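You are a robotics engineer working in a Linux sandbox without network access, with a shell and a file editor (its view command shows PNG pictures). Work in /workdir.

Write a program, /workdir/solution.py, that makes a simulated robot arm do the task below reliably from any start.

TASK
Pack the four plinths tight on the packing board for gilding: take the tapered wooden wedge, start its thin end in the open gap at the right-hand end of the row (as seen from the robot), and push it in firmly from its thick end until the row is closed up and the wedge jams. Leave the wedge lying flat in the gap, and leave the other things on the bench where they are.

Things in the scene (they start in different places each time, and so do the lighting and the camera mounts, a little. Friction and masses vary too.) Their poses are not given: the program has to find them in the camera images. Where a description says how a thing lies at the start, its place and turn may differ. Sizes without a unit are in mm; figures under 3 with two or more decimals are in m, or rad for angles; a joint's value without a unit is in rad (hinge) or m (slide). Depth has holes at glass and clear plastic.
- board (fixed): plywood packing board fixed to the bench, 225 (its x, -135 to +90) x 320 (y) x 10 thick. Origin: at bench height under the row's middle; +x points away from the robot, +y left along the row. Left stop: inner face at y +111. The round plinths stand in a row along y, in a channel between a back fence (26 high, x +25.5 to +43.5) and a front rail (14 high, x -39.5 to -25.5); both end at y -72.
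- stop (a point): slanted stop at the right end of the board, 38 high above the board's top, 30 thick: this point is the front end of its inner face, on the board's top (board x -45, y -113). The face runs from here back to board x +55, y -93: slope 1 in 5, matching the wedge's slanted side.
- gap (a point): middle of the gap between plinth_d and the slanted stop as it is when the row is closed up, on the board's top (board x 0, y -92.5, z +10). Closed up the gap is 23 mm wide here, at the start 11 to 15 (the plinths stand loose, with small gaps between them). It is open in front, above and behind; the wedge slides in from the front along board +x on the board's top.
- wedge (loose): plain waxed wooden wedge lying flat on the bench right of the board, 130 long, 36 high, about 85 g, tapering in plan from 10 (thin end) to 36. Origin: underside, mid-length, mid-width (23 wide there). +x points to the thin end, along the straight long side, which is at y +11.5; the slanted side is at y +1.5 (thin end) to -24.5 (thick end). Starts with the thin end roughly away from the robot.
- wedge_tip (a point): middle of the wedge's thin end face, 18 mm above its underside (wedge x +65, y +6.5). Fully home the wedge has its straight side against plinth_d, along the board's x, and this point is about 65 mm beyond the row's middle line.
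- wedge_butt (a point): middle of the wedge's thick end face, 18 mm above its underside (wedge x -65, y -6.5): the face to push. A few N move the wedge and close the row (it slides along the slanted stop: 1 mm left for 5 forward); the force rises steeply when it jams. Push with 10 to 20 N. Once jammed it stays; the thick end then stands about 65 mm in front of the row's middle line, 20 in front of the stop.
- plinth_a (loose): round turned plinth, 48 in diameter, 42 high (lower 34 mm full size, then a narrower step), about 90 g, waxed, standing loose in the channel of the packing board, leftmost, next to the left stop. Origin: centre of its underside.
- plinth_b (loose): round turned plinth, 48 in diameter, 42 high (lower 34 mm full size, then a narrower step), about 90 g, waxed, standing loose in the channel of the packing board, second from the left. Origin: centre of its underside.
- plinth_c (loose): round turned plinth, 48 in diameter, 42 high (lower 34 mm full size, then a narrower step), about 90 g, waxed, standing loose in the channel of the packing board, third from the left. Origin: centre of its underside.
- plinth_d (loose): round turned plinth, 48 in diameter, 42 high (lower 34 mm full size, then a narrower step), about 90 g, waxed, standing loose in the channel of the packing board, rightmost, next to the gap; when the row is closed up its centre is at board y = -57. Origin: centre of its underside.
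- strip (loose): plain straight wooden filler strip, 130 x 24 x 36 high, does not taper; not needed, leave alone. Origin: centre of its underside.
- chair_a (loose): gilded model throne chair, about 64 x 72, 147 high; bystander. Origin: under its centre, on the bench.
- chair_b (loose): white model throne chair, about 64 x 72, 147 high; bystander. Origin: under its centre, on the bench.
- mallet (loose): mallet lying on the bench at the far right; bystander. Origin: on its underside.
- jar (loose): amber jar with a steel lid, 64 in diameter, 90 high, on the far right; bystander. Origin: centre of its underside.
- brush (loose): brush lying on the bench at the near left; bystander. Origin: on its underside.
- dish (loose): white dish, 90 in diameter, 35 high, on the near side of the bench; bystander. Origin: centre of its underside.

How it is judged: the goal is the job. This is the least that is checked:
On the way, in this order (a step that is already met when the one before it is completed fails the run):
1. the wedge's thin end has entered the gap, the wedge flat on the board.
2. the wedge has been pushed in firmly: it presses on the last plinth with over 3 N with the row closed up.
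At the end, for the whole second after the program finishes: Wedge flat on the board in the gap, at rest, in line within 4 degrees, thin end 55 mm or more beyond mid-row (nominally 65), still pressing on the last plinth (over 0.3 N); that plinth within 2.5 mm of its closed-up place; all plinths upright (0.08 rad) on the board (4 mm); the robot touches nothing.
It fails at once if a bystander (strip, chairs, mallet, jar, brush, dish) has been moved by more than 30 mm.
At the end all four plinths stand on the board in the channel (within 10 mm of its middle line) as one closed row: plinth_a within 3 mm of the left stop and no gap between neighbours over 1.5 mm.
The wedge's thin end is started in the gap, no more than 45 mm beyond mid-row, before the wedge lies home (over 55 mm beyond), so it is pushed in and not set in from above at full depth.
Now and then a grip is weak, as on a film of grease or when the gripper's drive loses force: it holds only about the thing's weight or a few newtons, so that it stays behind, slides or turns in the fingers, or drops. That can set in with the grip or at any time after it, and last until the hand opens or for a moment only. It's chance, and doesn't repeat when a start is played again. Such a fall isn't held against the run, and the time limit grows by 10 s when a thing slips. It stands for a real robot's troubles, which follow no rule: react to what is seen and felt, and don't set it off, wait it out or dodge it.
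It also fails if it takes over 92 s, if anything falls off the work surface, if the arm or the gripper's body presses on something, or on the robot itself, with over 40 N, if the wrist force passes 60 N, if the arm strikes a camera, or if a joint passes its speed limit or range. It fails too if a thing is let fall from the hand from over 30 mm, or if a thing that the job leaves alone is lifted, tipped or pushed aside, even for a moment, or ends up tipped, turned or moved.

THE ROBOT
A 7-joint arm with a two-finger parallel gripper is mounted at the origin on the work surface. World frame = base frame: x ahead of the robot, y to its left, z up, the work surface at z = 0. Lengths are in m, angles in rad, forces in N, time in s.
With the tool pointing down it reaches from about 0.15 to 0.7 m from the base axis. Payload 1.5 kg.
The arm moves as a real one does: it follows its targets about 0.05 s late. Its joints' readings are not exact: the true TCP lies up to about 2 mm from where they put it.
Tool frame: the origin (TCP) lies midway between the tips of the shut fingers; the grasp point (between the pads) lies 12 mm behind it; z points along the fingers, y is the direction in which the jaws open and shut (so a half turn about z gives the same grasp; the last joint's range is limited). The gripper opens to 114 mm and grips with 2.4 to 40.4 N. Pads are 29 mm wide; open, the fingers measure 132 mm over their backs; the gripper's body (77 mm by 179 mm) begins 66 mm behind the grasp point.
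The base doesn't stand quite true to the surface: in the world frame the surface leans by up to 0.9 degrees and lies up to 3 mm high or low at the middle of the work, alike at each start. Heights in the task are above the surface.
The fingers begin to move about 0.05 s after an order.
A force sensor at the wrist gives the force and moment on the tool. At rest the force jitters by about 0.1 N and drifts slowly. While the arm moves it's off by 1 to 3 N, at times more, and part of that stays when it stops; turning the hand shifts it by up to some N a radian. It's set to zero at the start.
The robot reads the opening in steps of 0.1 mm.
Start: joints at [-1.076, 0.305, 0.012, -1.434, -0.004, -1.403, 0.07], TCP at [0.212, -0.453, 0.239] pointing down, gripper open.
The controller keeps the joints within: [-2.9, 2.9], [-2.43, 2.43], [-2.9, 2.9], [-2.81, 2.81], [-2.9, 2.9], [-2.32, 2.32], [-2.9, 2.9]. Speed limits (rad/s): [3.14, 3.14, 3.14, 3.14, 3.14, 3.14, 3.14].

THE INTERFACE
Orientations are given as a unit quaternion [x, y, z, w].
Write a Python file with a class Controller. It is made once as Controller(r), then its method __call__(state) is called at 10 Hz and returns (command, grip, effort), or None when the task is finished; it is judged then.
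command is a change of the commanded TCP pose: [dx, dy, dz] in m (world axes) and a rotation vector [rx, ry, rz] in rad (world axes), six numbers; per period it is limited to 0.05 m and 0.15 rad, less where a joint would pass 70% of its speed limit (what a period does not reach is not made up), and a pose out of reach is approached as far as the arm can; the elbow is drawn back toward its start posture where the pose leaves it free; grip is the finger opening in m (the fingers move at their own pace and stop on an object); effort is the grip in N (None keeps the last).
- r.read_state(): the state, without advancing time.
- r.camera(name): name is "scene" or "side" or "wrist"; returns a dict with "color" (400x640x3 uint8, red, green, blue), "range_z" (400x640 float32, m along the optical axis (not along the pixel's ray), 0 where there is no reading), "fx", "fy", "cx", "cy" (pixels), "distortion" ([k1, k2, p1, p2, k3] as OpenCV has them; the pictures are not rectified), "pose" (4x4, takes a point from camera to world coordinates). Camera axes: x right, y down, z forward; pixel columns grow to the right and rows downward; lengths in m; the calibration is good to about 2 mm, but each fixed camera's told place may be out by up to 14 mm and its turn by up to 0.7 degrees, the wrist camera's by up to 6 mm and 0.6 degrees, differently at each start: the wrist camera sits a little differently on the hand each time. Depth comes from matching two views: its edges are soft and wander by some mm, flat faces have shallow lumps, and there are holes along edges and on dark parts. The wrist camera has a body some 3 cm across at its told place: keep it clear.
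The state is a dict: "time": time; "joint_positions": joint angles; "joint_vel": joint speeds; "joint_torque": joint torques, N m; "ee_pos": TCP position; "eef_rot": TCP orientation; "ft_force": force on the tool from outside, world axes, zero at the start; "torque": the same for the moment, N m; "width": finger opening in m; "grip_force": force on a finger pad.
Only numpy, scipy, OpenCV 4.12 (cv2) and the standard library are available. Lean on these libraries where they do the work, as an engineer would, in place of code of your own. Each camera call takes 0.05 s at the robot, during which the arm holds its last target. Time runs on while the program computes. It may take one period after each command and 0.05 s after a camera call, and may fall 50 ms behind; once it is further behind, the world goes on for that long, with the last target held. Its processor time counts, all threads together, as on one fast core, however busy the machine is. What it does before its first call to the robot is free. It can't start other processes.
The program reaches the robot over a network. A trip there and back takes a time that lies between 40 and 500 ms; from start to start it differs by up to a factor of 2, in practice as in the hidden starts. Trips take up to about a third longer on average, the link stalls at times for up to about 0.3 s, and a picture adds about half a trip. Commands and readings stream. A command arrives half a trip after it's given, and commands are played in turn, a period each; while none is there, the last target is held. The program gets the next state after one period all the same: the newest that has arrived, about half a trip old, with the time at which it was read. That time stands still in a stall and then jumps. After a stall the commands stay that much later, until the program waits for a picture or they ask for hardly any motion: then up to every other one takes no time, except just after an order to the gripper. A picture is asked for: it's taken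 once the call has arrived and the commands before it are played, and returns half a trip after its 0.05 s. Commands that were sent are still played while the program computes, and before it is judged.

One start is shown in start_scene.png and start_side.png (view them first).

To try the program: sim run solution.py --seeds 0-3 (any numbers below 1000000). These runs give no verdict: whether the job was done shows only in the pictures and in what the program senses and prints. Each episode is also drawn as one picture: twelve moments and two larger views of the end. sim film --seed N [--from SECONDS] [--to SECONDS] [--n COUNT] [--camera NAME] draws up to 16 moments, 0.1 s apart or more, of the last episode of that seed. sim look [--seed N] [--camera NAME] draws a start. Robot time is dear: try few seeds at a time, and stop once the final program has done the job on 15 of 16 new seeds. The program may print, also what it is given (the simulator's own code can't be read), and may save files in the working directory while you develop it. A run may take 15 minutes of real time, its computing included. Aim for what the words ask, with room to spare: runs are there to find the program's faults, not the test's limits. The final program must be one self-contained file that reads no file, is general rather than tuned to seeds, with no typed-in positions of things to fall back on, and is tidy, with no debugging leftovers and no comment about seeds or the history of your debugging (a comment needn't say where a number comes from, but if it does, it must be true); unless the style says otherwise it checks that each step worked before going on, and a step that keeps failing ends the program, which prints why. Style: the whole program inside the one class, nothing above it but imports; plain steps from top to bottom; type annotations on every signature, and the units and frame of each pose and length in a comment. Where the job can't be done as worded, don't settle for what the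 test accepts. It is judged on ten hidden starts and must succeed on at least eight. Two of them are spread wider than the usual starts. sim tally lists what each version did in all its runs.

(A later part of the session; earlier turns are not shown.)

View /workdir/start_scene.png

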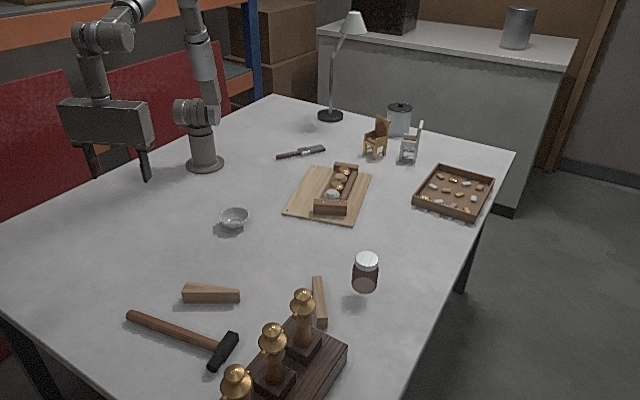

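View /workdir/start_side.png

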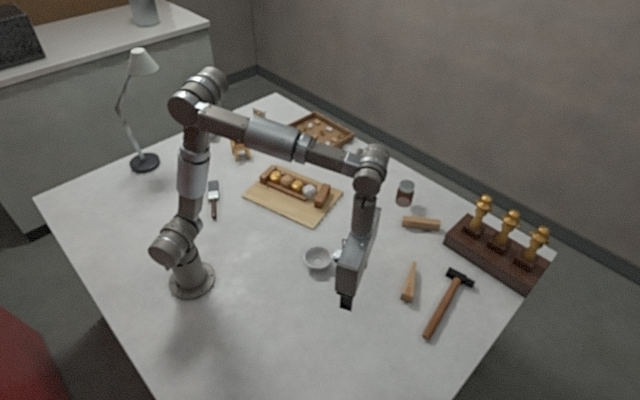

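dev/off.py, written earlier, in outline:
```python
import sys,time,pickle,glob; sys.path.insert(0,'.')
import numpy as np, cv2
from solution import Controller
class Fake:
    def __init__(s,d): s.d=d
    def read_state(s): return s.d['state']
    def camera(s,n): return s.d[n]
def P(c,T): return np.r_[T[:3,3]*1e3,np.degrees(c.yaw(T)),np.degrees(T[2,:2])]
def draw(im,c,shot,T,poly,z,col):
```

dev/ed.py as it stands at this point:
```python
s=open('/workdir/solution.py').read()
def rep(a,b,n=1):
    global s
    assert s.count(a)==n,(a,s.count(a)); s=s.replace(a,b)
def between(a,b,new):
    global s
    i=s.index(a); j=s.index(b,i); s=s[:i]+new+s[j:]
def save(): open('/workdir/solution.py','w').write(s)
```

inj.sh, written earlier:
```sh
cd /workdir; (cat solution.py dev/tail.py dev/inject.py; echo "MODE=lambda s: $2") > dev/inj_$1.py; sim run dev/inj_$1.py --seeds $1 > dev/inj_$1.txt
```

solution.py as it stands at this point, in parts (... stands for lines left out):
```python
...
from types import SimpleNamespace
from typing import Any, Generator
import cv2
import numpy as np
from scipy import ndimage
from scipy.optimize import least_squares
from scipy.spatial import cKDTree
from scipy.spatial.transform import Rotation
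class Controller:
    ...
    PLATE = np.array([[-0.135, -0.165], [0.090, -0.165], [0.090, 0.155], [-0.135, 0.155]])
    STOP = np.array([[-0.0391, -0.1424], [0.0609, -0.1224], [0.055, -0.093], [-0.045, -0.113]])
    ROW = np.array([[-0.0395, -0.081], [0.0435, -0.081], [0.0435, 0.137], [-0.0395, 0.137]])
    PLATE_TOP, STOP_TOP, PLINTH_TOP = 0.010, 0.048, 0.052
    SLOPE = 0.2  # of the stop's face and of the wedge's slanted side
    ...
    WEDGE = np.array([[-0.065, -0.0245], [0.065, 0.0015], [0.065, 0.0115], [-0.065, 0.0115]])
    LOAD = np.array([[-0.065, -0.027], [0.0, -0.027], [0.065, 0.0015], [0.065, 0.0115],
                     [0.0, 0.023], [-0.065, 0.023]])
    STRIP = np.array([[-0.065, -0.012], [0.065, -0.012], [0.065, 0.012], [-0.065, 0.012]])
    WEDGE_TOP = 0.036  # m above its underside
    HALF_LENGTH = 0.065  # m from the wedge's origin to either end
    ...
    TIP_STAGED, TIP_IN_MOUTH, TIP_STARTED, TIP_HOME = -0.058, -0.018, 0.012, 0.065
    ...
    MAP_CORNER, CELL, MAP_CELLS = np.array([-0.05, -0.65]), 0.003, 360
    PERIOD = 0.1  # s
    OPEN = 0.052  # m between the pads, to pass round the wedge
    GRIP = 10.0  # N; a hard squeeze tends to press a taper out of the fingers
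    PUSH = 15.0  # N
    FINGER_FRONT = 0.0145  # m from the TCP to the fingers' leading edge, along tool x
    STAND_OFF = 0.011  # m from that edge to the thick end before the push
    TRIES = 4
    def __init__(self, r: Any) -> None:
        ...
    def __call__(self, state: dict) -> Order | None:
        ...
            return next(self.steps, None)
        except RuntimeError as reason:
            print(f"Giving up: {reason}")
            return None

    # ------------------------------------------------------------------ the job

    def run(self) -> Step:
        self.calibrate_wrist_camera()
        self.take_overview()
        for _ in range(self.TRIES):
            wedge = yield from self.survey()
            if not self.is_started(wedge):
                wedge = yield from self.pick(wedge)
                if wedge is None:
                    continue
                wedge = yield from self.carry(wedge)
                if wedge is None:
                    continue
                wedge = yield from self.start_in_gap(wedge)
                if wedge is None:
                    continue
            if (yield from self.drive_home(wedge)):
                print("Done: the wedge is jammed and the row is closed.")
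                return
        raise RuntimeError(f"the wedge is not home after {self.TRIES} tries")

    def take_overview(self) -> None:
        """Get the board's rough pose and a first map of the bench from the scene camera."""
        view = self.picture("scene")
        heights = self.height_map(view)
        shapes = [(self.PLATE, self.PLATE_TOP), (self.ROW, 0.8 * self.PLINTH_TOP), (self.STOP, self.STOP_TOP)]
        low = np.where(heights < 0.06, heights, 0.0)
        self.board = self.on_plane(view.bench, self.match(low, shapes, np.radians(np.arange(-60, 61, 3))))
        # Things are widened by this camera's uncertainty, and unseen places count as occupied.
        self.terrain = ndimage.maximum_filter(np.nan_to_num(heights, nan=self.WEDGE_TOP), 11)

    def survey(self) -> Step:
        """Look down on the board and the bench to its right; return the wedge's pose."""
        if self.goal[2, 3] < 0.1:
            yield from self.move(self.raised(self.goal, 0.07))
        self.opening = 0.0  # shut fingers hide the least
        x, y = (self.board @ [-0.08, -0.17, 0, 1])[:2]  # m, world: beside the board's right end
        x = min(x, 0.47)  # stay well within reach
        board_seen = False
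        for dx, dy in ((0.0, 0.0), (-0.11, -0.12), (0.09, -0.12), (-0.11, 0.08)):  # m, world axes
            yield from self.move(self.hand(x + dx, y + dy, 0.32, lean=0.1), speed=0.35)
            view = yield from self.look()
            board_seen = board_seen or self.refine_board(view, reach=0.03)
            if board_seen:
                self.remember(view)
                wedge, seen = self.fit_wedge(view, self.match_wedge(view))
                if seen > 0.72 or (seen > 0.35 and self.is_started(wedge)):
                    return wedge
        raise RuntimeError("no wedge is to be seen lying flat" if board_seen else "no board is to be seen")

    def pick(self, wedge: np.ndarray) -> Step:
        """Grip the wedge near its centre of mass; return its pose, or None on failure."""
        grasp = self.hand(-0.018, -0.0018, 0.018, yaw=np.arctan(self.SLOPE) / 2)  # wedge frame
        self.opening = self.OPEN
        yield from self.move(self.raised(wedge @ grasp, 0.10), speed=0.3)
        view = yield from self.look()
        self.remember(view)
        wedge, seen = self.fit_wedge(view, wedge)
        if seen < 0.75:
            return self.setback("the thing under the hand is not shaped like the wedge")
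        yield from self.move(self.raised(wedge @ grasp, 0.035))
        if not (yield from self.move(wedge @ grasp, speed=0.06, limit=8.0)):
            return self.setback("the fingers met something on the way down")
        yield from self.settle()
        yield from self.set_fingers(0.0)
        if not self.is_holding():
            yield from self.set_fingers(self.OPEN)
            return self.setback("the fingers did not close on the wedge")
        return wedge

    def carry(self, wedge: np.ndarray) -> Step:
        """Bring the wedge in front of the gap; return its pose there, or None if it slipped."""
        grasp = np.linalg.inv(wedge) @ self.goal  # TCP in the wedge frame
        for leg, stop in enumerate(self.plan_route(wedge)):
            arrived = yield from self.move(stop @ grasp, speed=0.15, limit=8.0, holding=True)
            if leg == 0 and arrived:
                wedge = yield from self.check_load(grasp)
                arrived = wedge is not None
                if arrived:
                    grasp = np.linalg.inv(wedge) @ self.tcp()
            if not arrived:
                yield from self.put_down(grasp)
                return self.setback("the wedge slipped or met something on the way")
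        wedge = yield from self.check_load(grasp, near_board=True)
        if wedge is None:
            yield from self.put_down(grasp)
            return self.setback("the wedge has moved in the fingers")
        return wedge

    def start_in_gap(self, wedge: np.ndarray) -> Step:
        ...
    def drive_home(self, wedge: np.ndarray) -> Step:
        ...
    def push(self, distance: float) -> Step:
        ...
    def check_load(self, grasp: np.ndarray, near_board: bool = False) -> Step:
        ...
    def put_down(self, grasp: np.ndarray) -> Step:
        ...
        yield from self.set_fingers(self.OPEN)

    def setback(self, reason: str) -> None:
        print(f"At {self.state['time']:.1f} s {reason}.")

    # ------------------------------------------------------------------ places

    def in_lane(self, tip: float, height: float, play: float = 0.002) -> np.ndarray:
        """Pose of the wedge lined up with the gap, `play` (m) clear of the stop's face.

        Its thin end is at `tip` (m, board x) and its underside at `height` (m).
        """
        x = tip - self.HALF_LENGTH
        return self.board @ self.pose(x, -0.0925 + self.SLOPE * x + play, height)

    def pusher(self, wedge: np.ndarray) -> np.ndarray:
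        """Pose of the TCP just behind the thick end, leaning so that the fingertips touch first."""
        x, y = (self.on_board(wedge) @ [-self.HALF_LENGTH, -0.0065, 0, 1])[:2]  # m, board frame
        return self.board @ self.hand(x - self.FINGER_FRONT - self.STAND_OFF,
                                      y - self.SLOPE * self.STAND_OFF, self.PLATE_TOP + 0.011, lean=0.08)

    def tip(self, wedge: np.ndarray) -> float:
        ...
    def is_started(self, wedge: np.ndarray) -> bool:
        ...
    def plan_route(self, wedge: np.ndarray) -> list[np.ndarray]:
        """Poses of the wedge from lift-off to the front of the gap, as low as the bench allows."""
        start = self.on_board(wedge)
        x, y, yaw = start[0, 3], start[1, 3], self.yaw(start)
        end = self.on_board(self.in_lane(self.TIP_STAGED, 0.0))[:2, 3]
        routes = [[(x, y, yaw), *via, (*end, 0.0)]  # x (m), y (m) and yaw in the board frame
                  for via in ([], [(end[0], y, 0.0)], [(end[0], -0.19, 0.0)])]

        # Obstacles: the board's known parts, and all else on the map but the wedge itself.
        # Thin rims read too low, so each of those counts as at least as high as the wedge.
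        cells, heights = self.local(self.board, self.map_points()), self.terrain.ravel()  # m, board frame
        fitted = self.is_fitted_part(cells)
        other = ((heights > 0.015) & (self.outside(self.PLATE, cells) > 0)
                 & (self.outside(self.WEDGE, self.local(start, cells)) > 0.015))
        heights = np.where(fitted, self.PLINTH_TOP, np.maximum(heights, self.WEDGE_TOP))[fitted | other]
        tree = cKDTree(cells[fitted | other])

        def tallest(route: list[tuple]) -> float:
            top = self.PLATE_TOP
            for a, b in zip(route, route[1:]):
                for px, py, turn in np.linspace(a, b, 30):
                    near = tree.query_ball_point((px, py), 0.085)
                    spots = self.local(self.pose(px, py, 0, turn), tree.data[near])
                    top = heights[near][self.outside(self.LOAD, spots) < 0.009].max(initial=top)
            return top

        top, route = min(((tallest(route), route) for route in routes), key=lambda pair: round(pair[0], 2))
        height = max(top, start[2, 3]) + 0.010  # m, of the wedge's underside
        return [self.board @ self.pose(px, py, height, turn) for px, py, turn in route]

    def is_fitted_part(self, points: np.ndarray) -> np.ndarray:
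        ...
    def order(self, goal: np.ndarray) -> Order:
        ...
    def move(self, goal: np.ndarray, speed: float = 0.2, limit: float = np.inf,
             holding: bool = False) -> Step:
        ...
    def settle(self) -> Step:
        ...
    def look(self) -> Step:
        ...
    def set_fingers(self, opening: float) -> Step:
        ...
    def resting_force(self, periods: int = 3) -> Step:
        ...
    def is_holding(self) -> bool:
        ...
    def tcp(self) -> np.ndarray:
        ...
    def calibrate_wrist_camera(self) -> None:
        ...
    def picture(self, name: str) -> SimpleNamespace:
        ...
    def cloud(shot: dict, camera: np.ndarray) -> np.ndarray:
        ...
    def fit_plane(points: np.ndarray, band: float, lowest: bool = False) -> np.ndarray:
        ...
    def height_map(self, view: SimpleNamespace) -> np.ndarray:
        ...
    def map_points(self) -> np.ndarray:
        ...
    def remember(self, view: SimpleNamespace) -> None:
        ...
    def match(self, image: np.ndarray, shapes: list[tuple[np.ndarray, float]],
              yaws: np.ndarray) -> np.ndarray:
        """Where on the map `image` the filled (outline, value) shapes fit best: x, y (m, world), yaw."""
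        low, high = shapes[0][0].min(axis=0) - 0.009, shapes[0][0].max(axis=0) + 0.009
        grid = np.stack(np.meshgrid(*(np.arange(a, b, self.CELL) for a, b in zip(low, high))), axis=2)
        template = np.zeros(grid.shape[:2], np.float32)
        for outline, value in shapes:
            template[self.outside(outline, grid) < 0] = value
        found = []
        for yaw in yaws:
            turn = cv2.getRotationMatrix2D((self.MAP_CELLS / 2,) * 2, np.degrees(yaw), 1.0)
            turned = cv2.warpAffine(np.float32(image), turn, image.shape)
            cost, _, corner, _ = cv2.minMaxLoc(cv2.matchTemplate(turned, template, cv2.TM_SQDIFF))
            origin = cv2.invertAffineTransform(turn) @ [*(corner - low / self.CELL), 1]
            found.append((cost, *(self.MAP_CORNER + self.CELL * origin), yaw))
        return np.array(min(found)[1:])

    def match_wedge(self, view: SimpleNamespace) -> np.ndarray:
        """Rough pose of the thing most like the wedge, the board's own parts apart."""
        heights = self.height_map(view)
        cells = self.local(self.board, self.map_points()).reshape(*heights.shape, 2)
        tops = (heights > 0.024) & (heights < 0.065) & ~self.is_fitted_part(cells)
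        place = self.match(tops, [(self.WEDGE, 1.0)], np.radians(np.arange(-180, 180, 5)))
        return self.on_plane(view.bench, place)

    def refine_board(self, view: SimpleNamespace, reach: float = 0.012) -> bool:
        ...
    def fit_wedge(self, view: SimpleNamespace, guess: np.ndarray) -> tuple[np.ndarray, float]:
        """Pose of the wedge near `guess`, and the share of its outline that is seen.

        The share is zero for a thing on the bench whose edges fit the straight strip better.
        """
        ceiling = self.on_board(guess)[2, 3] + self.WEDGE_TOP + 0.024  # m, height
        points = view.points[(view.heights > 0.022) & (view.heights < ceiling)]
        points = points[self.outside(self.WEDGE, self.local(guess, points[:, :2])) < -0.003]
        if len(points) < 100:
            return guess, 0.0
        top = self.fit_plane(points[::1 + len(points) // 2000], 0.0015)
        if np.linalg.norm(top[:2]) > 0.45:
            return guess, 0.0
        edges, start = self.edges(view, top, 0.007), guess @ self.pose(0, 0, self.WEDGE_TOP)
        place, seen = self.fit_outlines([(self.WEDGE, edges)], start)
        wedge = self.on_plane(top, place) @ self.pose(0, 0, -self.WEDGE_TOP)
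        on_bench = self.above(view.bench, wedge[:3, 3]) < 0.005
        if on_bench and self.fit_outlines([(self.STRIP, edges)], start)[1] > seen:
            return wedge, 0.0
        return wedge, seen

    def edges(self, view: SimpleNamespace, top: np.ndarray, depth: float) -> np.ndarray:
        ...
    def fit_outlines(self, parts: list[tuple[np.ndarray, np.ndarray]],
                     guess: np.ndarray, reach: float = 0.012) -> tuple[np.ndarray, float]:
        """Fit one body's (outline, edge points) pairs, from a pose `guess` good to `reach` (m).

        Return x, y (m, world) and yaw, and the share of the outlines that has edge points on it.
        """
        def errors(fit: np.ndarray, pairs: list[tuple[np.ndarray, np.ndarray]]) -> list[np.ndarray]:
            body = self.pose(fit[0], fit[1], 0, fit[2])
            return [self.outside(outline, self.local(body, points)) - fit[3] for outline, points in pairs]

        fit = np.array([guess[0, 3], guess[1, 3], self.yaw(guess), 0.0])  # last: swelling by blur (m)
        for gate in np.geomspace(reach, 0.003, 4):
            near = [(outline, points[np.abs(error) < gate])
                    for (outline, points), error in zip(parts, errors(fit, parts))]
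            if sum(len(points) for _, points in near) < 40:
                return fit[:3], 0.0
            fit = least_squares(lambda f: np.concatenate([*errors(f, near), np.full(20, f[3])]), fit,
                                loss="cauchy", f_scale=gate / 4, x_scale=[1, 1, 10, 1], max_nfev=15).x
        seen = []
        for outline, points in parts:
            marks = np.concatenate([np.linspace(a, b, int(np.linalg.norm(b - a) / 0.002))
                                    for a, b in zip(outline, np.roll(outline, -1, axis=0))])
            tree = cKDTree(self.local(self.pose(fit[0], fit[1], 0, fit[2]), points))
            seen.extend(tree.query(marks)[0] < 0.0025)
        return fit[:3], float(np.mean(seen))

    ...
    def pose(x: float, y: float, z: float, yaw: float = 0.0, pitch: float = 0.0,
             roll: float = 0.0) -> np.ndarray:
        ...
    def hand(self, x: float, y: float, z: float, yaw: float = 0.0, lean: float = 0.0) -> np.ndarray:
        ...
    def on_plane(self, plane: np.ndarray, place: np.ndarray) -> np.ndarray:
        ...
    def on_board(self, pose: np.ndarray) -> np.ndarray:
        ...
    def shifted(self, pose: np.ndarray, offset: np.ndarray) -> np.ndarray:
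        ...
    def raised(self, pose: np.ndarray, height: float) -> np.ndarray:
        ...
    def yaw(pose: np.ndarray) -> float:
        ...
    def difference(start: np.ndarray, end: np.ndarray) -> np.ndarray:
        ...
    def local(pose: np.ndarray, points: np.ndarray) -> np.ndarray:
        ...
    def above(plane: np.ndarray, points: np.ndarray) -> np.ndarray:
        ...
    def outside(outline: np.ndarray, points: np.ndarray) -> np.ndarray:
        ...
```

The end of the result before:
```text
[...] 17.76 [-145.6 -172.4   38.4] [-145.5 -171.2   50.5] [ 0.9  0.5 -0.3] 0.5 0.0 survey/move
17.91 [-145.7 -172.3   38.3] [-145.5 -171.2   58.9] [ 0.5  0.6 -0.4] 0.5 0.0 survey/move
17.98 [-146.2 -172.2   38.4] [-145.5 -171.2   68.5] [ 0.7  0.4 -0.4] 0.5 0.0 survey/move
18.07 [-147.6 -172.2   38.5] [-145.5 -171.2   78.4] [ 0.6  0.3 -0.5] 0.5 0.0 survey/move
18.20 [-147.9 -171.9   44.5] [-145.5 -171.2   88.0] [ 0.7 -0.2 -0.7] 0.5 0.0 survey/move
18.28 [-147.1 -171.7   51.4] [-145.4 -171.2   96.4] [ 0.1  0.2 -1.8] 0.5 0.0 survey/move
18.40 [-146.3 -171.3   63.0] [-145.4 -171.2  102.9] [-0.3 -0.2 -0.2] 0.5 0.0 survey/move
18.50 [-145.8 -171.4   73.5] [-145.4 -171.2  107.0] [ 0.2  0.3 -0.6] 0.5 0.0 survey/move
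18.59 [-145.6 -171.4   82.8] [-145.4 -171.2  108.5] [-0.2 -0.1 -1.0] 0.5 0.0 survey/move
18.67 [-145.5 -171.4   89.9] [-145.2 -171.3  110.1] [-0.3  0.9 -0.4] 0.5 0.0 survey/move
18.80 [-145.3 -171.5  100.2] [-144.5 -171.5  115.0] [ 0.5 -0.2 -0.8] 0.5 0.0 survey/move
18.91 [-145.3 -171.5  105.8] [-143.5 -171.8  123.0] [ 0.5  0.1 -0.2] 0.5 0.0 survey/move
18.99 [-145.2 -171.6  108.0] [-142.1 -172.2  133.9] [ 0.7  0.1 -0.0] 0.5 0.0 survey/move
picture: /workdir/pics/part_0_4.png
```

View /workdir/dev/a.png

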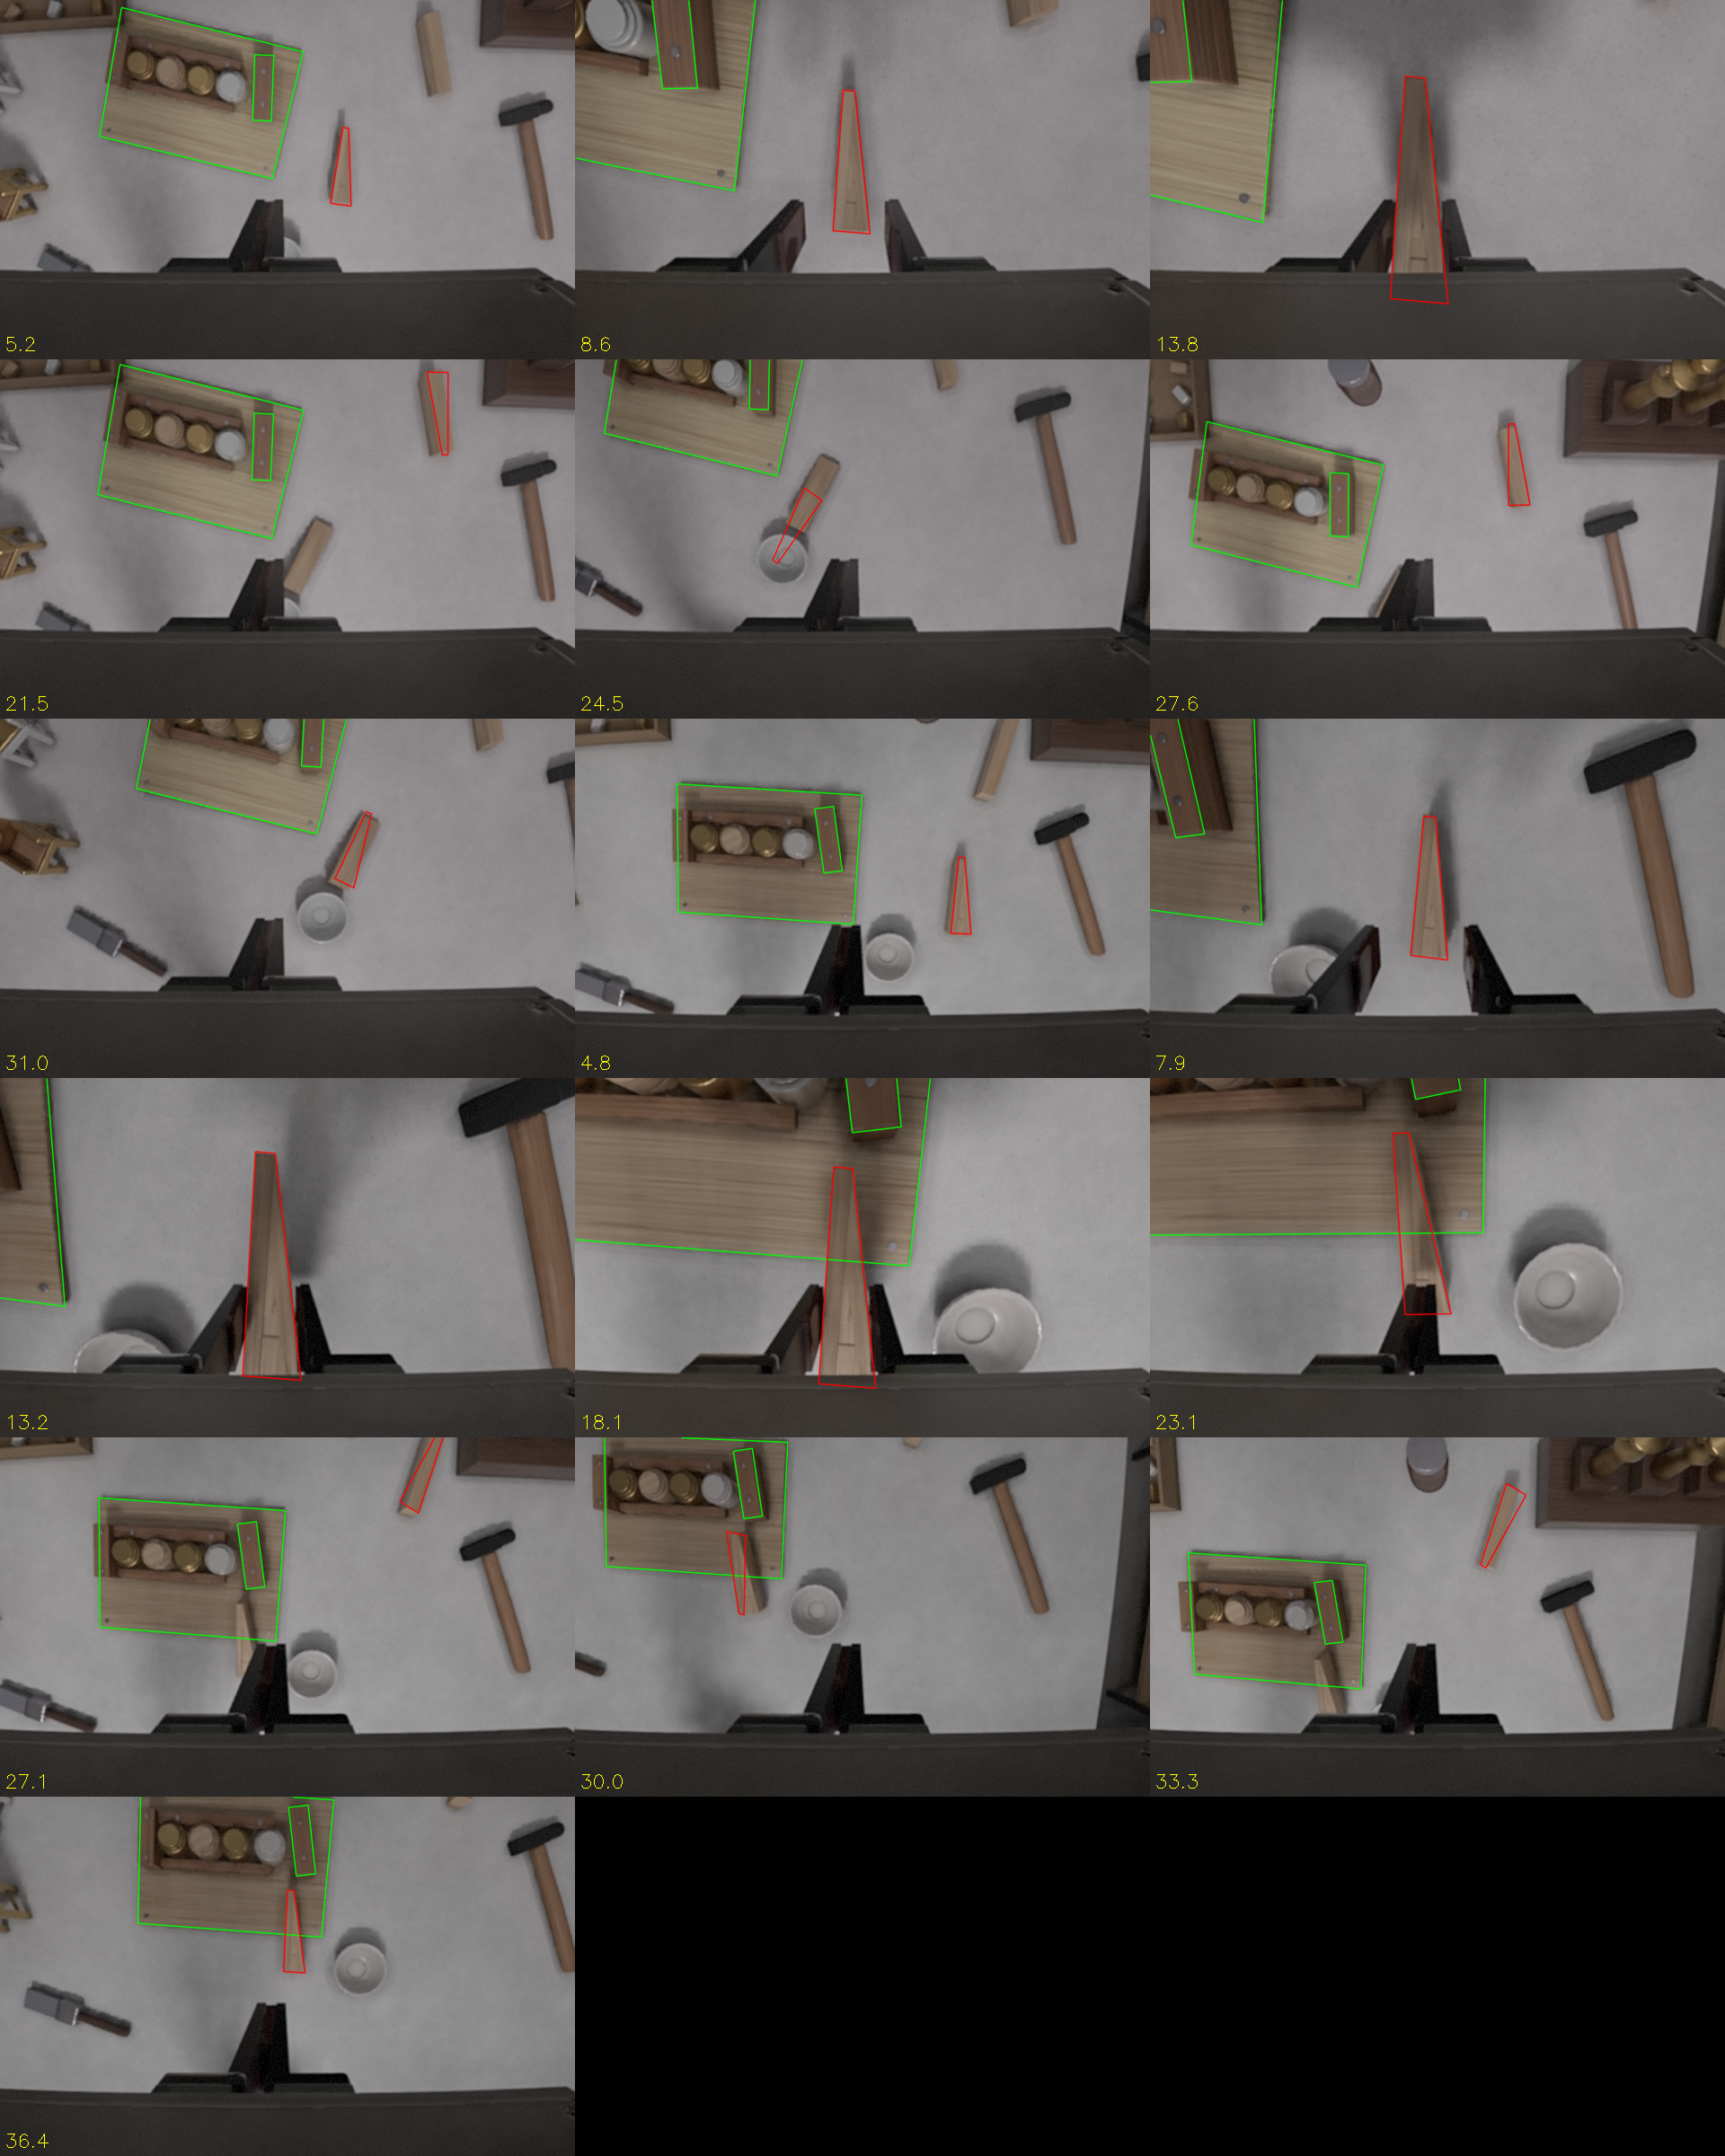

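```bash
cd /workdir; cat > dev/off4.py <<'E'
import sys; sys.path.insert(0,'dev')
from off import *
L=pickle.load(open('dev/r_1799218236725.pkl','rb')); fk=Fake(dict(G[0])); c=Controller(fk); c.calibrate_wrist_camera()
ims=[]
for i,fix,B,w,g in L['fits'][-4:]:
    fk.d['wrist']=L['shots'][i][2]; c.mount_fix=fix; c.board=B; v=c.picture('wrist')
    g=B@c.pose(-.128,-.113,0,0); w,seen=c.fit_wedge(v,g); print(P(c,c.on_board(w)),seen)
    w2,seen=c.fit_wedge(v,w); print(P(c,c.on_board(w2)),seen)
    T=w@c.pose(0,0,.036); n=T[:3,2]; top=np.r_[-n[:2]/n[2],n@T[:3,3]/n[2]]
    im=np.zeros((400,800,3),np.uint8); q=c.local(w,v.points[...,:2]).reshape(-1,2); h=c.above(top,v.points).ravel(); m=(abs(q)<[.09,.045]).all(1)
    for (x,y),hh in zip(q[m],h[m]): cv2.circle(im,(int(400+x*4000),int(200-y*4000)),2,cv2.applyColorMap(np.uint8([[np.clip(200+hh*10000,0,255)]]),cv2.COLORMAP_TURBO)[0,0].tolist(),-1)
    for x,y in c.local(T,c.edges(v,top,.007)): cv2.circle(im,(int(400+x*4000),int(200-y*4000)),1,(255,255,255),-1)
    cv2.polylines(im,[np.int32(np.c_[400+c.WEDGE[:,0]*4000,200-c.WEDGE[:,1]*4000])],True,(0,0,255)); ims.append(im)
cv2.imwrite('dev/a.png',np.vstack([np.hstack(ims[:2]),np.hstack(ims[2:])]))
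E
python3 dev/off4.py
```

View /workdir/dev/a.png

```text
[-128.75 -113.63   11.25    1.22    9.58    0.51] 0.6233766233766234
[-128.77 -113.37   11.23    1.24    9.54    0.93] 0.6168831168831169
[-123.74 -111.86   11.79    1.26    9.89   -0.19] 0.922077922077922
[-123.73 -111.76   11.77    1.23    9.85    0.  ] 0.922077922077922
[-127.68 -110.98   13.06   -0.67    9.5     2.03] 0.5844155844155844
[-127.38 -112.76   13.06   -0.4     9.88   -0.88] 0.577922077922078
[-126.38 -115.25   10.17    1.44    9.9    -1.67] 0.34415584415584416
[-126.42 -114.6    10.17    1.45    9.85   -0.66] 0.34415584415584416
```

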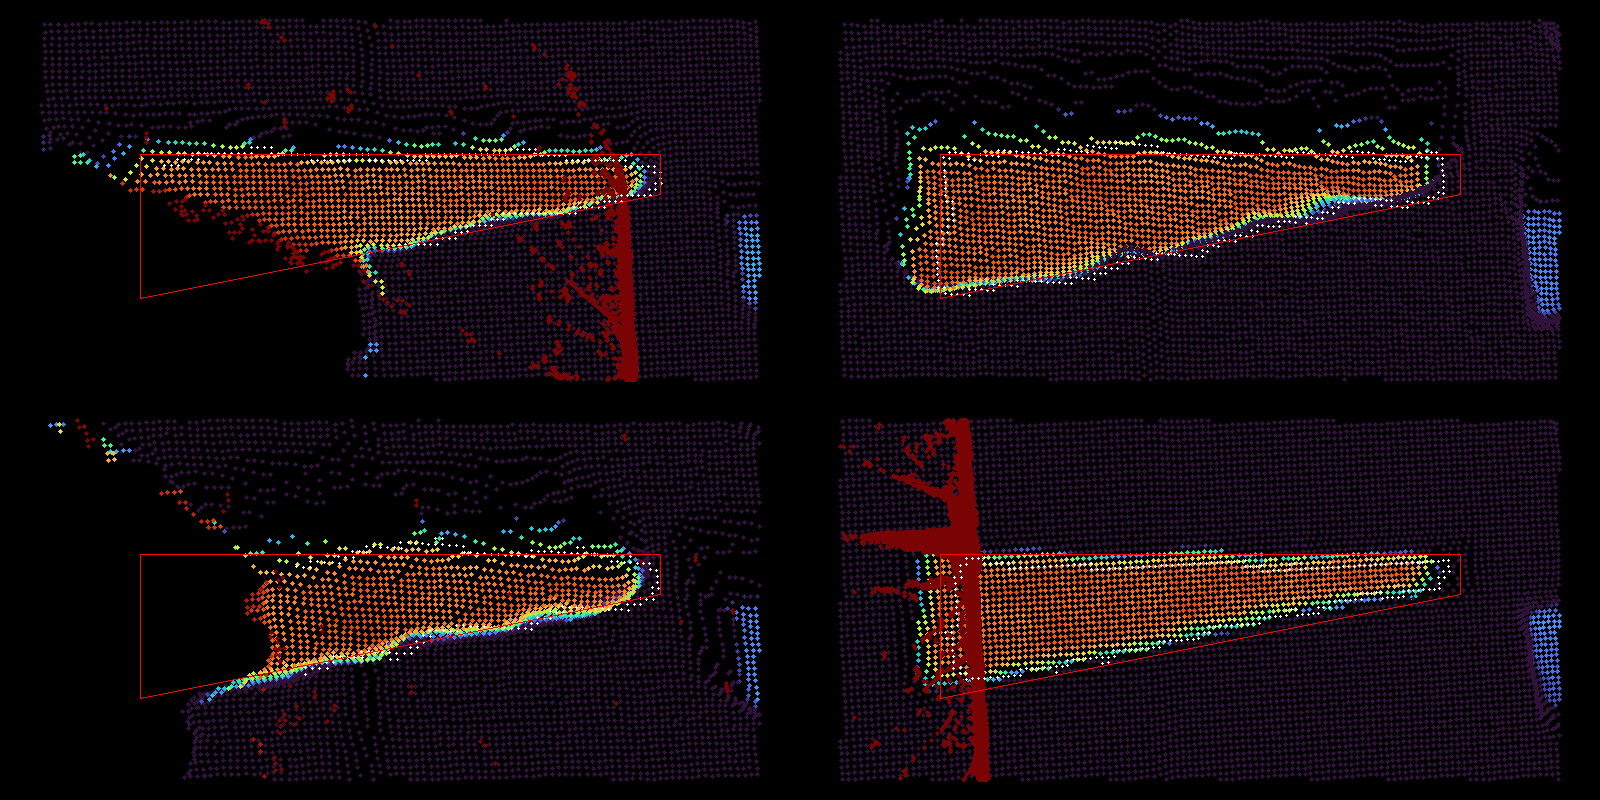

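```bash
cd /workdir/dev; python3 - <<'E'
from ed import *
between("    def run(self)","    def pick(",'''    def run(self) -> Step:
        self.calibrate_wrist_camera()
        self.take_overview()
        for attempt in range(self.TRIES):
            wedge = yield from self.survey(again=attempt > 0)
            if not self.is_started(wedge):
                wedge = yield from self.pick(wedge)
                if wedge is None:
                    continue
                wedge = yield from self.carry(wedge)
                if wedge is None:
                    continue
                wedge = yield from self.start_in_gap(wedge)
                if wedge is None:
                    continue
            if (yield from self.drive_home(wedge)):
                print("Done: the wedge is jammed and the row is closed.")
                return
        raise RuntimeError(f"the wedge is not home after {self.TRIES} tries")

    def take_overview(self) -> None:
        """Get the board's rough pose and a first map of the bench from the scene camera."""
        view = self.picture("scene")
        heights = self.height_map(view)
        shapes = [(self.PLATE, self.PLATE_TOP), (self.ROW, 0.8 * self.PLINTH_TOP), (self.STOP, self.STOP_TOP)]
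        places = self.match(np.where(heights < 0.06, heights, 0.0), shapes, np.radians(np.arange(-60, 61, 3)))
        self.board = self.on_plane(view.bench, places[0])
        # Things are widened by this camera's uncertainty, and unseen places count as occupied.
        self.terrain = ndimage.maximum_filter(np.nan_to_num(heights, nan=self.WEDGE_TOP), 11)

    def survey(self, again: bool) -> Step:
        """Look down on the board and the bench to its right; return the wedge's pose.

        When looking `again` after a setback, begin with a closer look at where the hand is.
        """
        x, y = (self.board @ [-0.08, -0.17, 0, 1])[:2]  # m, world: beside the board's right end
        x = min(x, 0.47)  # stay well within reach
        viewpoints = [(x + dx, y + dy, 0.32)  # TCP (m, world)
                      for dx, dy in ((0.0, 0.0), (-0.11, -0.12), (0.09, -0.12), (-0.11, 0.08))]
        if again:
            viewpoints.insert(0, (max(self.goal[0, 3] - 0.11, 0.22), self.goal[1, 3], 0.22))
            yield from self.move(self.raised(self.goal, 0.06))
        self.opening = 0.0  # shut fingers hide the least
        board_seen = again
        for viewpoint in viewpoints:
            yield from self.move(self.hand(*viewpoint, lean=0.1), speed=0.35)
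            view = yield from self.look()
            board_seen = board_seen or self.refine_board(view, reach=0.03)
            if not board_seen:
                continue
            self.remember(view)
            for guess in self.match_wedge(view):
                wedge, seen = self.fit_wedge(view, guess)
                if seen > 0.75 or (seen > 0.35 and self.is_started(wedge)):
                    return wedge
        raise RuntimeError("no wedge is to be seen lying flat" if board_seen else "no board is to be seen")

''')
rep("""                break
        yield from self.put_down(grasp)
""","""                yield from self.put_down(grasp)
                return self.setback("the wedge slipped or met something on its way into the gap")
        yield from self.put_down(grasp)
""")
rep("""              yaws: np.ndarray) -> np.ndarray:
        \"\"\"Where on the map `image` the filled (outline, value) shapes fit best: x, y (m, world), yaw.\"\"\"""","""              yaws: np.ndarray) -> list[np.ndarray]:
        \"\"\"Where the filled (outline, value) shapes fit the map `image`.

        Return distinct places, best first, each as x, y (m, world) and yaw.
        \"\"\"""")
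rep("""        return np.array(min(found)[1:])
""","""        places = []
        for place in np.array(sorted(found))[:, 1:]:
            if all(np.linalg.norm(place[:2] - other[:2]) > 0.04 or np.cos(place[2] - other[2]) < 0
                   for other in places):
                places.append(place)
        return places
""")
rep("""-> np.ndarray:
        \"\"\"Rough pose of the thing most like the wedge, the board's own parts apart.\"\"\"""","""-> list[np.ndarray]:
        \"\"\"Rough poses at which the wedge may lie, the likeliest first.\"\"\"""")
rep("""        place = self.match(tops, [(self.WEDGE, 1.0)], np.radians(np.arange(-180, 180, 5)))
        return self.on_plane(view.bench, place)
""","""        places = self.match(tops, [(self.WEDGE, 1.0)], np.radians(np.arange(-180, 180, 5)))
        return [self.on_plane(view.bench, place) for place in places[:5]]
""")
rep("""        for outline, points in parts:
            marks""","""        for (outline, points), error in zip(parts, errors(fit, parts)):
            marks""")
rep("""fit[2]), points))
            seen.extend(tree.query(marks)[0] < 0.0025)""","""fit[2]), points[np.abs(error) < 0.002]))
            seen.extend(tree.query(marks)[0] < 0.0025 + abs(fit[3]))""")
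rep("""        height = max(top, start[2, 3]) + 0.010  # m, of the wedge's underside
""","""        # The underside's height (m): enough also for the fingertips to pass over a dropped wedge.
        height = max(top, start[2, 3], 0.024) + 0.010
""")
rep("""        ceiling = self.on_board(guess)[2, 3] + self.WEDGE_TOP + 0.024""","""        ceiling = self.on_board(guess)[2, 3] + self.WEDGE_TOP + 0.028""")
rep("if seen < 0.75:","if seen < 0.8:")
save()
E
cd ..; cat > dev/off5.py <<'E'
import sys; sys.path.insert(0,'dev')
from off import *
for f in sorted(glob.glob('dev/r_*.pkl'))[3:]:
  L=pickle.load(open(f,'rb')); fk=Fake(dict(G[0])); c=Controller(fk); c.calibrate_wrist_camera(); print(f)
  for i,fix,B,w,g in L['fits']:
    fk.d['wrist']=L['shots'][i][2]; c.mount_fix=fix; c.board=B; v=c.picture('wrist'); st=L['shots'][i][1]
    if v.tcp[2,3]>.2:
        t=time.process_time(); r=[c.fit_wedge(v,g) for g in c.match_wedge(v)]
        print('   %.1f'%st['time'],[(np.round(P(c,c.on_board(w))[[0,1,3]]).astype(int).tolist(),round(s,2)) for w,s in r],'%.2f'%(time.process_time()-t))
    else: print('   %.1f close %.2f'%(st['time'],c.fit_wedge(v,g)[1]))
E
OPENBLAS_NUM_THREADS=1 python3 dev/off5.py
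```

```text
dev/r_1799217819161.pkl
   6.1 [([-131, -450, -46], 0.0), ([-139, -446, 134], 0.0), ([127, -521, 86], 0.44), ([-1, -458, -104], 0.51), ([59, -408, 166], 0.6)] 0.59
   10.8 close 0.00
   16.5 close 0.49
   26.8 [([-132, -451, -52], 0.0), ([-137, -445, 128], 0.0), ([106, -527, 76], 0.45), ([1, -455, -104], 0.51), ([60, -408, 166], 0.56)] 0.59
   31.1 [([-220, -314, -23], 0.93), ([-136, -447, 130], 0.0), ([-134, -451, -52], 0.0), ([-1, -404, 167], 0.29), ([0, -458, -104], 0.52)] 0.45
   34.2 close 0.99
   39.5 close 0.55
   43.5 close 0.56
   52.5 close 0.86
   66.0 close 0.55
dev/r_1799218066427.pkl
   4.9 [([-90, -385, -1], 0.9), ([118, -448, 177], 0.0), ([157, -585, -93], 0.45), ([-95, -386, 167], 0.0), ([144, -443, 7], 0.0)] 0.54
   7.9 close 0.99
   12.9 close 0.55
   16.7 close 0.55
   24.4 close 0.88
   37.5 close 0.66
dev/r_1799218069189.pkl
   5.4 [([-81, -278, 6], 0.95), ([140, -378, 17], 0.0), ([132, -383, -164], 0.0), ([208, -523, -87], 0.51), ([-85, -279, 175], 0.0)] 0.62
   8.9 close 0.99
   14.1 close 0.58
   17.8 close 0.55
   26.2 close 0.88
   40.8 close 0.66
dev/r_1799218070671.pkl
   4.8 [([-68, -344, 0], 0.86), ([168, -382, -23], 0.0), ([165, -384, 167], 0.0), ([-77, -346, 170], 0.0), ([191, -516, -97], 0.51)] 0.57
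   8.0 close 0.99
   13.2 close 0.63
   17.1 close 0.62
   25.7 close 0.86
   40.2 close 0.64
dev/r_1799218071015.pkl
   4.5 [([-216, -315, -22], 0.97), ([-130, -450, -47], 0.0), ([-130, -449, 134], 0.0), ([-221, -317, 147], 0.0), ([3, -457, -104], 0.52)] 0.48
   7.8 close 0.99
   13.4 close 0.62
   17.5 close 0.60
   25.9 close 0.87
   40.7 close 0.64
dev/r_1799218195251.pkl
   5.2 [([-83, -278, 6], 0.95), ([138, -378, 16], 0.0), ([133, -382, -164], 0.0), ([207, -523, -87], 0.52), ([-87, -279, 175], 0.0)] 0.45
   8.6 close 0.99
   13.8 close 0.56
   21.5 [([133, -381, -163], 0.0), ([138, -377, 16], 0.0), ([208, -523, -87], 0.44), ([-152, -229, -11], 0.0), ([-213, -224, 165], 0.0)] 0.52
   24.5 [([-219, -217, 159], 0.0), ([-143, -236, -25], 0.0), ([103, -594, -58], 0.0), ([78, -558, 111], 0.0), ([-40, -653, 22], 0.0)] 0.51
   27.6 [([141, -380, 16], 0.0), ([136, -383, -165], 0.0), ([250, -459, -176], 0.44), ([210, -524, -87], 0.42), ([327, -501, 99], 0.0)] 0.42
   31.0 [([-148, -235, -12], 0.0), ([-207, -222, 161], 0.0), ([-248, 246, -41], 0.0), ([132, -374, 30], 0.0), ([78, -408, -158], 0.0)] 0.54
dev/r_1799218236725.pkl
   4.8 [([-68, -344, 0], 0.86), ([168, -382, -23], 0.0), ([165, -384, 167], 0.0), ([-77, -346, 170], 0.0), ([191, -516, -97], 0.51)] 0.51
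   7.9 close 0.99
   13.2 close 0.66
   18.1 close 0.63
   23.1 close 0.81
   27.1 [([169, -381, -23], 0.0), ([166, -382, 168], 0.0), ([-129, -115, 1], 0.62), ([-131, -115, 169], 0.44), ([193, -513, -97], 0.5)] 0.41
   30.0 [([-128, -116, 175], 0.29), ([-124, -112, 1], 0.92), ([-14, 151, 180], 0.0), ([28, 149, -10], 0.0), ([52, -497, 105], 0.48)] 0.35
   33.3 [([164, -383, 156], 0.0), ([171, -382, -24], 0.0), ([241, -455, 173], 0.44), ([-128, -112, -1], 0.56), ([-129, -119, -170], 0.41)] 0.41
   36.4 [([-126, -115, 1], 0.97), ([-123, -120, 170], 0.49), ([-155, -118, -167], 0.4), ([-88, -597, 28], 0.0), ([72, -536, -63], 0.0)] 0.41
dev/r_1799218301015.pkl
   4.3 [([-21, -273, 27], 0.98), ([294, -473, 106], 0.42), ([295, -476, -85], 0.43), ([-25, -278, -163], 0.0), ([227, -268, -11], 0.0)] 0.43
   7.5 close 0.99
   13.0 close 0.69
   17.4 close 0.00
   21.8 [([291, -469, 106], 0.44), ([291, -472, -85], 0.45), ([229, -269, -14], 0.0), ([213, -267, 174], 0.0), ([-140, -154, 148], 0.54)] 0.43
   25.1 [([-144, -158, -21], 0.93), ([-145, -157, 148], 0.62), ([162, -428, 142], 0.0), ([180, -442, -37], 0.0), ([-176, -150, 171], 0.0)] 0.43
   28.8 close 0.99
   34.5 close 0.64
   36.6 close 0.64
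   44.7 close 0.87
   59.8 close 0.64
dev/r_1799218360787.pkl
   4.1 [([-19, -288, 38], 0.94), ([12, -524, -117], 0.52), ([-23, -292, -154], 0.0), ([97, -371, -61], 0.0), ([97, -373, 119], 0.0)] 0.44
   8.1 close 0.99
   13.4 close 0.65
   18.2 [([-18, -287, 38], 0.95), ([13, -521, -117], 0.47), ([-23, -292, -154], 0.0), ([97, -370, -63], 0.0), ([84, -352, 128], 0.0)] 0.45
   21.3 close 0.99
   26.6 close 0.61
   31.3 close 0.62
   39.8 close 0.86
   54.6 close 0.64
```

```bash
cd /workdir; sed -i 's/ strip %.2f.%(seen,s.cov)/'"'"'%seen/' dev/tail.py; bash dev/inj.sh 4 -0.185 & bash dev/inj.sh 6 "'mouth'" & bash dev/inj.sh 7 -0.20 & wait; cat dev/inj_[467].txt | cut -c1-170
```

```text
seed 4: ran (56.53 s, 1.35 s of it while the program computed)
  peaks (forces smoothed over 0.04 s; joint_speed as a share of its limit): {'wrist_N': 18.47, 'joint_speed': 0.14}
  printed:
    5.2 board [627.8, 49.1, -5.8, -14.1, 0.1, -0.1] cov 0.87 was [-11.8, 1.3, 11.1, 2.1]
    5.2 wedge [-83.2, -277.6, -0.0, 6.1, -0.0, 0.6] guess [-83.4, -279.8, -0.0, 4.1, 0.0, -0.0] cov 0.93 w 0.5
    8.3 wedge [-80.8, -277.8, -0.3, 6.1, -0.0, 0.1] guess [-83.2, -277.6, -0.0, 6.1, -0.0, 0.6] cov 0.99 w 52.0
    route [[-80.8, -277.8, 34.0, 6.1], [-123.0, -277.8, 34.0, 0.0], [-123.0, -115.1, 34.0, 0.0]]
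    mode -0.185
    13.7 wedge [-77.9, -277.5, 34.2, 6.0, -0.1, 0.3] guess [-80.8, -278.0, 34.2, 6.1, 0.0, -0.0] cov 0.58 w 29.1
    loosen at 15.575 [-0.14395107 -0.17844787  0.05197484]
    17.6 board [629.6, 48.5, -6.5, -14.2, 0.1, -0.0] cov 0.38 was [-1.8, 0.2, 0.7, 0.1]
    17.6 wedge [-144.7, -112.7, 61.7, 82.6, -2.7, 4.0] guess [-124.4, -117.0, 34.8, -0.1, 0.0, -0.1] cov 0.07 w 0.5
    At 18.0 s the wedge has moved in the fingers.
    21.5 wedge [-129.1, -189.4, -0.6, 0.8, -0.3, 1.8] guess [-127.6, -192.9, -0.5, -0.8, 0.0, -0.1] cov 0.98 w 0.5
    24.4 wedge [-129.2, -191.0, 0.1, 0.3, -0.1, -0.4] guess [-129.1, -189.4, -0.6, 0.8, -0.3, 1.8] cov 0.99 w 52.0
    route [[-129.2, -191.0, 34.0, 0.3], [-123.0, -115.1, 34.0, -0.0]]
    29.6 wedge [-127.3, -190.8, 34.1, 0.3, -0.0, 0.7] guess [-129.2, -191.2, 34.0, 0.3, 0.0, -0.0] cov 0.58 w 29.0
    31.7 board [629.5, 48.5, -6.5, -14.1, 0.1, -0.0] cov 0.35 was [0.1, -0.1, -0.1, -0.1]
    31.7 wedge [-122.0, -116.5, 33.9, -0.1, -0.1, 0.1] guess [-122.8, -116.6, 33.9, -0.2, -0.0, -0.0] cov 0.60 w 29.0
    40.2 wedge [-53.2, -100.8, 9.9, -0.1, -0.0, 0.0] guess [-52.9, -101.5, 10.1, -0.1, 0.0, -0.0] cov 0.86 w 0.5
    54.5 board [629.4, 48.5, -5.7, -14.1, 0.1, 0.0] cov 0.79 was [0.1, 0.1, -0.8, -0.0]
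    54.5 wedge [3.8, -92.0, 10.1, 0.1, 0.2, -0.0] guess [0.0, -92.5, 10.0, -0.0, 0.0, 0.0] cov 0.64 w 0.5
    Pushed with 16.3 N: thin end 68.8 mm beyond mid-row, 0.1 degrees off line, 0.2 off flat.
    Done: the wedge is jammed and the row is closed.
    /workdir/dev/r_1799218717435.pkl
seed 4 drawn, picture: /workdir/pics/film_25_4.png
1 run
seed 6: ran (56.94 s, 1.67 s of it while the program computed)
  peaks (forces smoothed over 0.04 s; joint_speed as a share of its limit): {'wrist_N': 17.61, 'joint_speed': 0.23}
  printed:
    4.8 board [547.4, 16.0, -0.7, -4.3, 0.1, 0.0] cov 0.75 was [3.2, 3.2, 3.3, 1.3]
    4.8 wedge [-68.7, -344.0, 0.1, 0.3, -0.2, 2.0] guess [-72.4, -351.2, 0.0, -0.7, 0.0, 0.0] cov 0.88 w 0.5
    8.0 wedge [-70.6, -346.1, 2.3, -0.3, 0.0, -0.1] guess [-68.7, -344.0, 0.1, 0.3, -0.2, 2.0] cov 0.98 w 52.0
    route [[-70.6, -346.1, 46.0, -0.3], [-123.0, -346.1, 46.0, 0.0], [-123.0, -115.1, 46.0, 0.0]]
    mode mouth
    13.4 wedge [-73.0, -347.5, 46.4, -0.4, -0.6, 0.0] guess [-71.2, -347.5, 46.0, -0.5, -0.0, -0.1] cov 0.60 w 28.4
    18.1 board [549.2, 14.1, 0.3, -4.2, 0.1, 0.0] cov 0.37 was [-1.9, 1.8, -1.0, -0.1]
    18.1 wedge [-127.0, -115.3, 45.2, -0.1, -0.0, 0.2] guess [-126.6, -115.3, 45.1, -0.4, -0.0, -0.0] cov 0.61 w 28.4
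    loosen at 18.675 [-0.12281915 -0.11220791  0.06261823]
    At 20.0 s the wedge slipped or met something on its way into the gap.
    23.5 wedge [-126.9, -108.6, 10.1, 1.0, 10.1, 1.7] guess [-131.6, -111.5, -1.8, -0.8, 0.0, 0.0] cov 0.99 w 0.5
    25.9 wedge [-125.1, -109.9, 11.2, 0.9, 10.4, -0.2] guess [-126.9, -108.6, 10.1, 1.0, 10.1, 1.7] cov 0.99 w 52.0
    route [[-125.1, -109.9, 34.0, 0.9], [-123.0, -115.1, 34.0, 0.0]]
    31.1 wedge [-124.2, -110.2, 33.8, 1.5, -0.7, 0.4] guess [-125.5, -111.1, 33.5, 0.8, -0.0, -0.0] cov 0.64 w 29.0
    32.5 board [549.3, 14.2, 0.4, -4.3, 0.1, 0.0] cov 0.35 was [-0.2, -0.1, -0.1, 0.0]
    32.5 wedge [-124.0, -117.1, 33.9, -0.1, -0.0, -0.0] guess [-123.8, -117.0, 33.9, -0.2, -0.1, -0.1] cov 0.64 w 29.0
    40.6 wedge [-53.5, -101.2, 9.9, 0.3, -0.0, 0.0] guess [-53.2, -101.9, 9.6, -0.1, -0.0, -0.0] cov 0.86 w 0.5
    55.0 board [549.2, 15.4, 0.5, -4.0, 0.1, 0.0] cov 0.81 was [0.2, -1.3, -0.2, -0.2]
    55.0 wedge [2.8, -93.1, 10.3, 0.1, 0.1, -0.2] guess [0.0, -92.5, 10.0, 0.0, -0.0, 0.0] cov 0.64 w 0.5
    Pushed with 15.9 N: thin end 67.8 mm beyond mid-row, 0.1 degrees off line, 0.2 off flat.
    Done: the wedge is jammed and the row is closed.
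    /workdir/dev/r_1799218722456.pkl
seed 6 drawn, picture: /workdir/pics/film_26_6.png
1 run
seed 7: ran (60.77 s, 1.69 s of it while the program computed)
  peaks (forces smoothed over 0.04 s; joint_speed as a share of its limit): {'wrist_N': 17.94, 'joint_speed': 0.17}
  printed:
    5.4 board [521.1, 83.8, -3.3, -9.2, -0.0, -0.3] cov 0.85 was [5.6, 10.7, 9.9, 0.2]
    5.4 wedge [-19.3, -375.8, -0.1, 2.1, -0.5, 3.1] guess [-18.2, -381.5, -0.0, -0.8, -0.0, 0.0] cov 0.93 w 0.5
    9.2 wedge [-20.7, -378.4, 0.1, 1.3, 0.1, -0.6] guess [-19.3, -375.8, -0.1, 2.1, -0.5, 3.1] cov 0.99 w 52.0
    route [[-20.7, -378.4, 46.0, 1.3], [-123.0, -378.4, 46.0, 0.0], [-123.0, -115.1, 46.0, 0.0]]
    mode -0.2
    14.7 wedge [-19.1, -377.8, 45.7, 1.8, -0.5, 0.5] guess [-20.6, -378.2, 46.2, 1.3, 0.0, -0.0] cov 0.60 w 29.1
    loosen at 17.8333 [-0.14266232 -0.19981632  0.06429089]
    At 19.7 s the wedge slipped or met something on the way.
    23.4 wedge [-126.1, -199.4, -1.9, 5.8, -0.1, 0.8] guess [-123.6, -201.9, -1.8, 4.2, 0.0, -0.0] cov 0.99 w 0.5
    26.9 wedge [-125.9, -200.1, -0.4, 5.2, 0.0, -0.3] guess [-126.1, -199.4, -1.9, 5.8, -0.1, 0.8] cov 1.00 w 52.0
    route [[-125.9, -200.1, 34.0, 5.2], [-123.0, -115.1, 34.0, 0.0]]
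    32.5 wedge [-124.2, -199.7, 34.3, 5.7, -0.4, 0.3] guess [-125.7, -200.0, 34.1, 5.2, 0.0, -0.0] cov 0.61 w 29.2
    34.9 board [524.3, 83.7, -3.3, -9.2, -0.0, -0.3] cov 0.35 was [-3.2, -0.4, 0.0, -0.1]
    34.9 wedge [-125.9, -115.9, 34.1, -0.2, 0.0, -0.0] guess [-126.2, -116.0, 34.2, -0.2, 0.0, -0.1] cov 0.60 w 29.2
    43.7 wedge [-53.1, -100.4, 9.8, 0.3, -0.0, 0.4] guess [-52.3, -100.7, 9.7, 0.1, 0.1, 0.0] cov 0.86 w 0.5
    58.6 board [524.0, 84.1, -2.3, -9.0, -0.1, -0.3] cov 0.81 was [0.4, -0.4, -0.9, -0.1]
    58.6 wedge [3.8, -92.9, 10.1, 0.3, 0.0, 0.1] guess [0.0, -92.5, 10.0, -0.0, 0.0, -0.0] cov 0.64 w 0.5
    Pushed with 15.8 N: thin end 68.7 mm beyond mid-row, 0.3 degrees off line, 0.1 off flat.
    Done: the wedge is jammed and the row is closed.
    /workdir/dev/r_1799218724185.pkl
seed 7 drawn, picture: /workdir/pics/film_24_7.png
1 run
```

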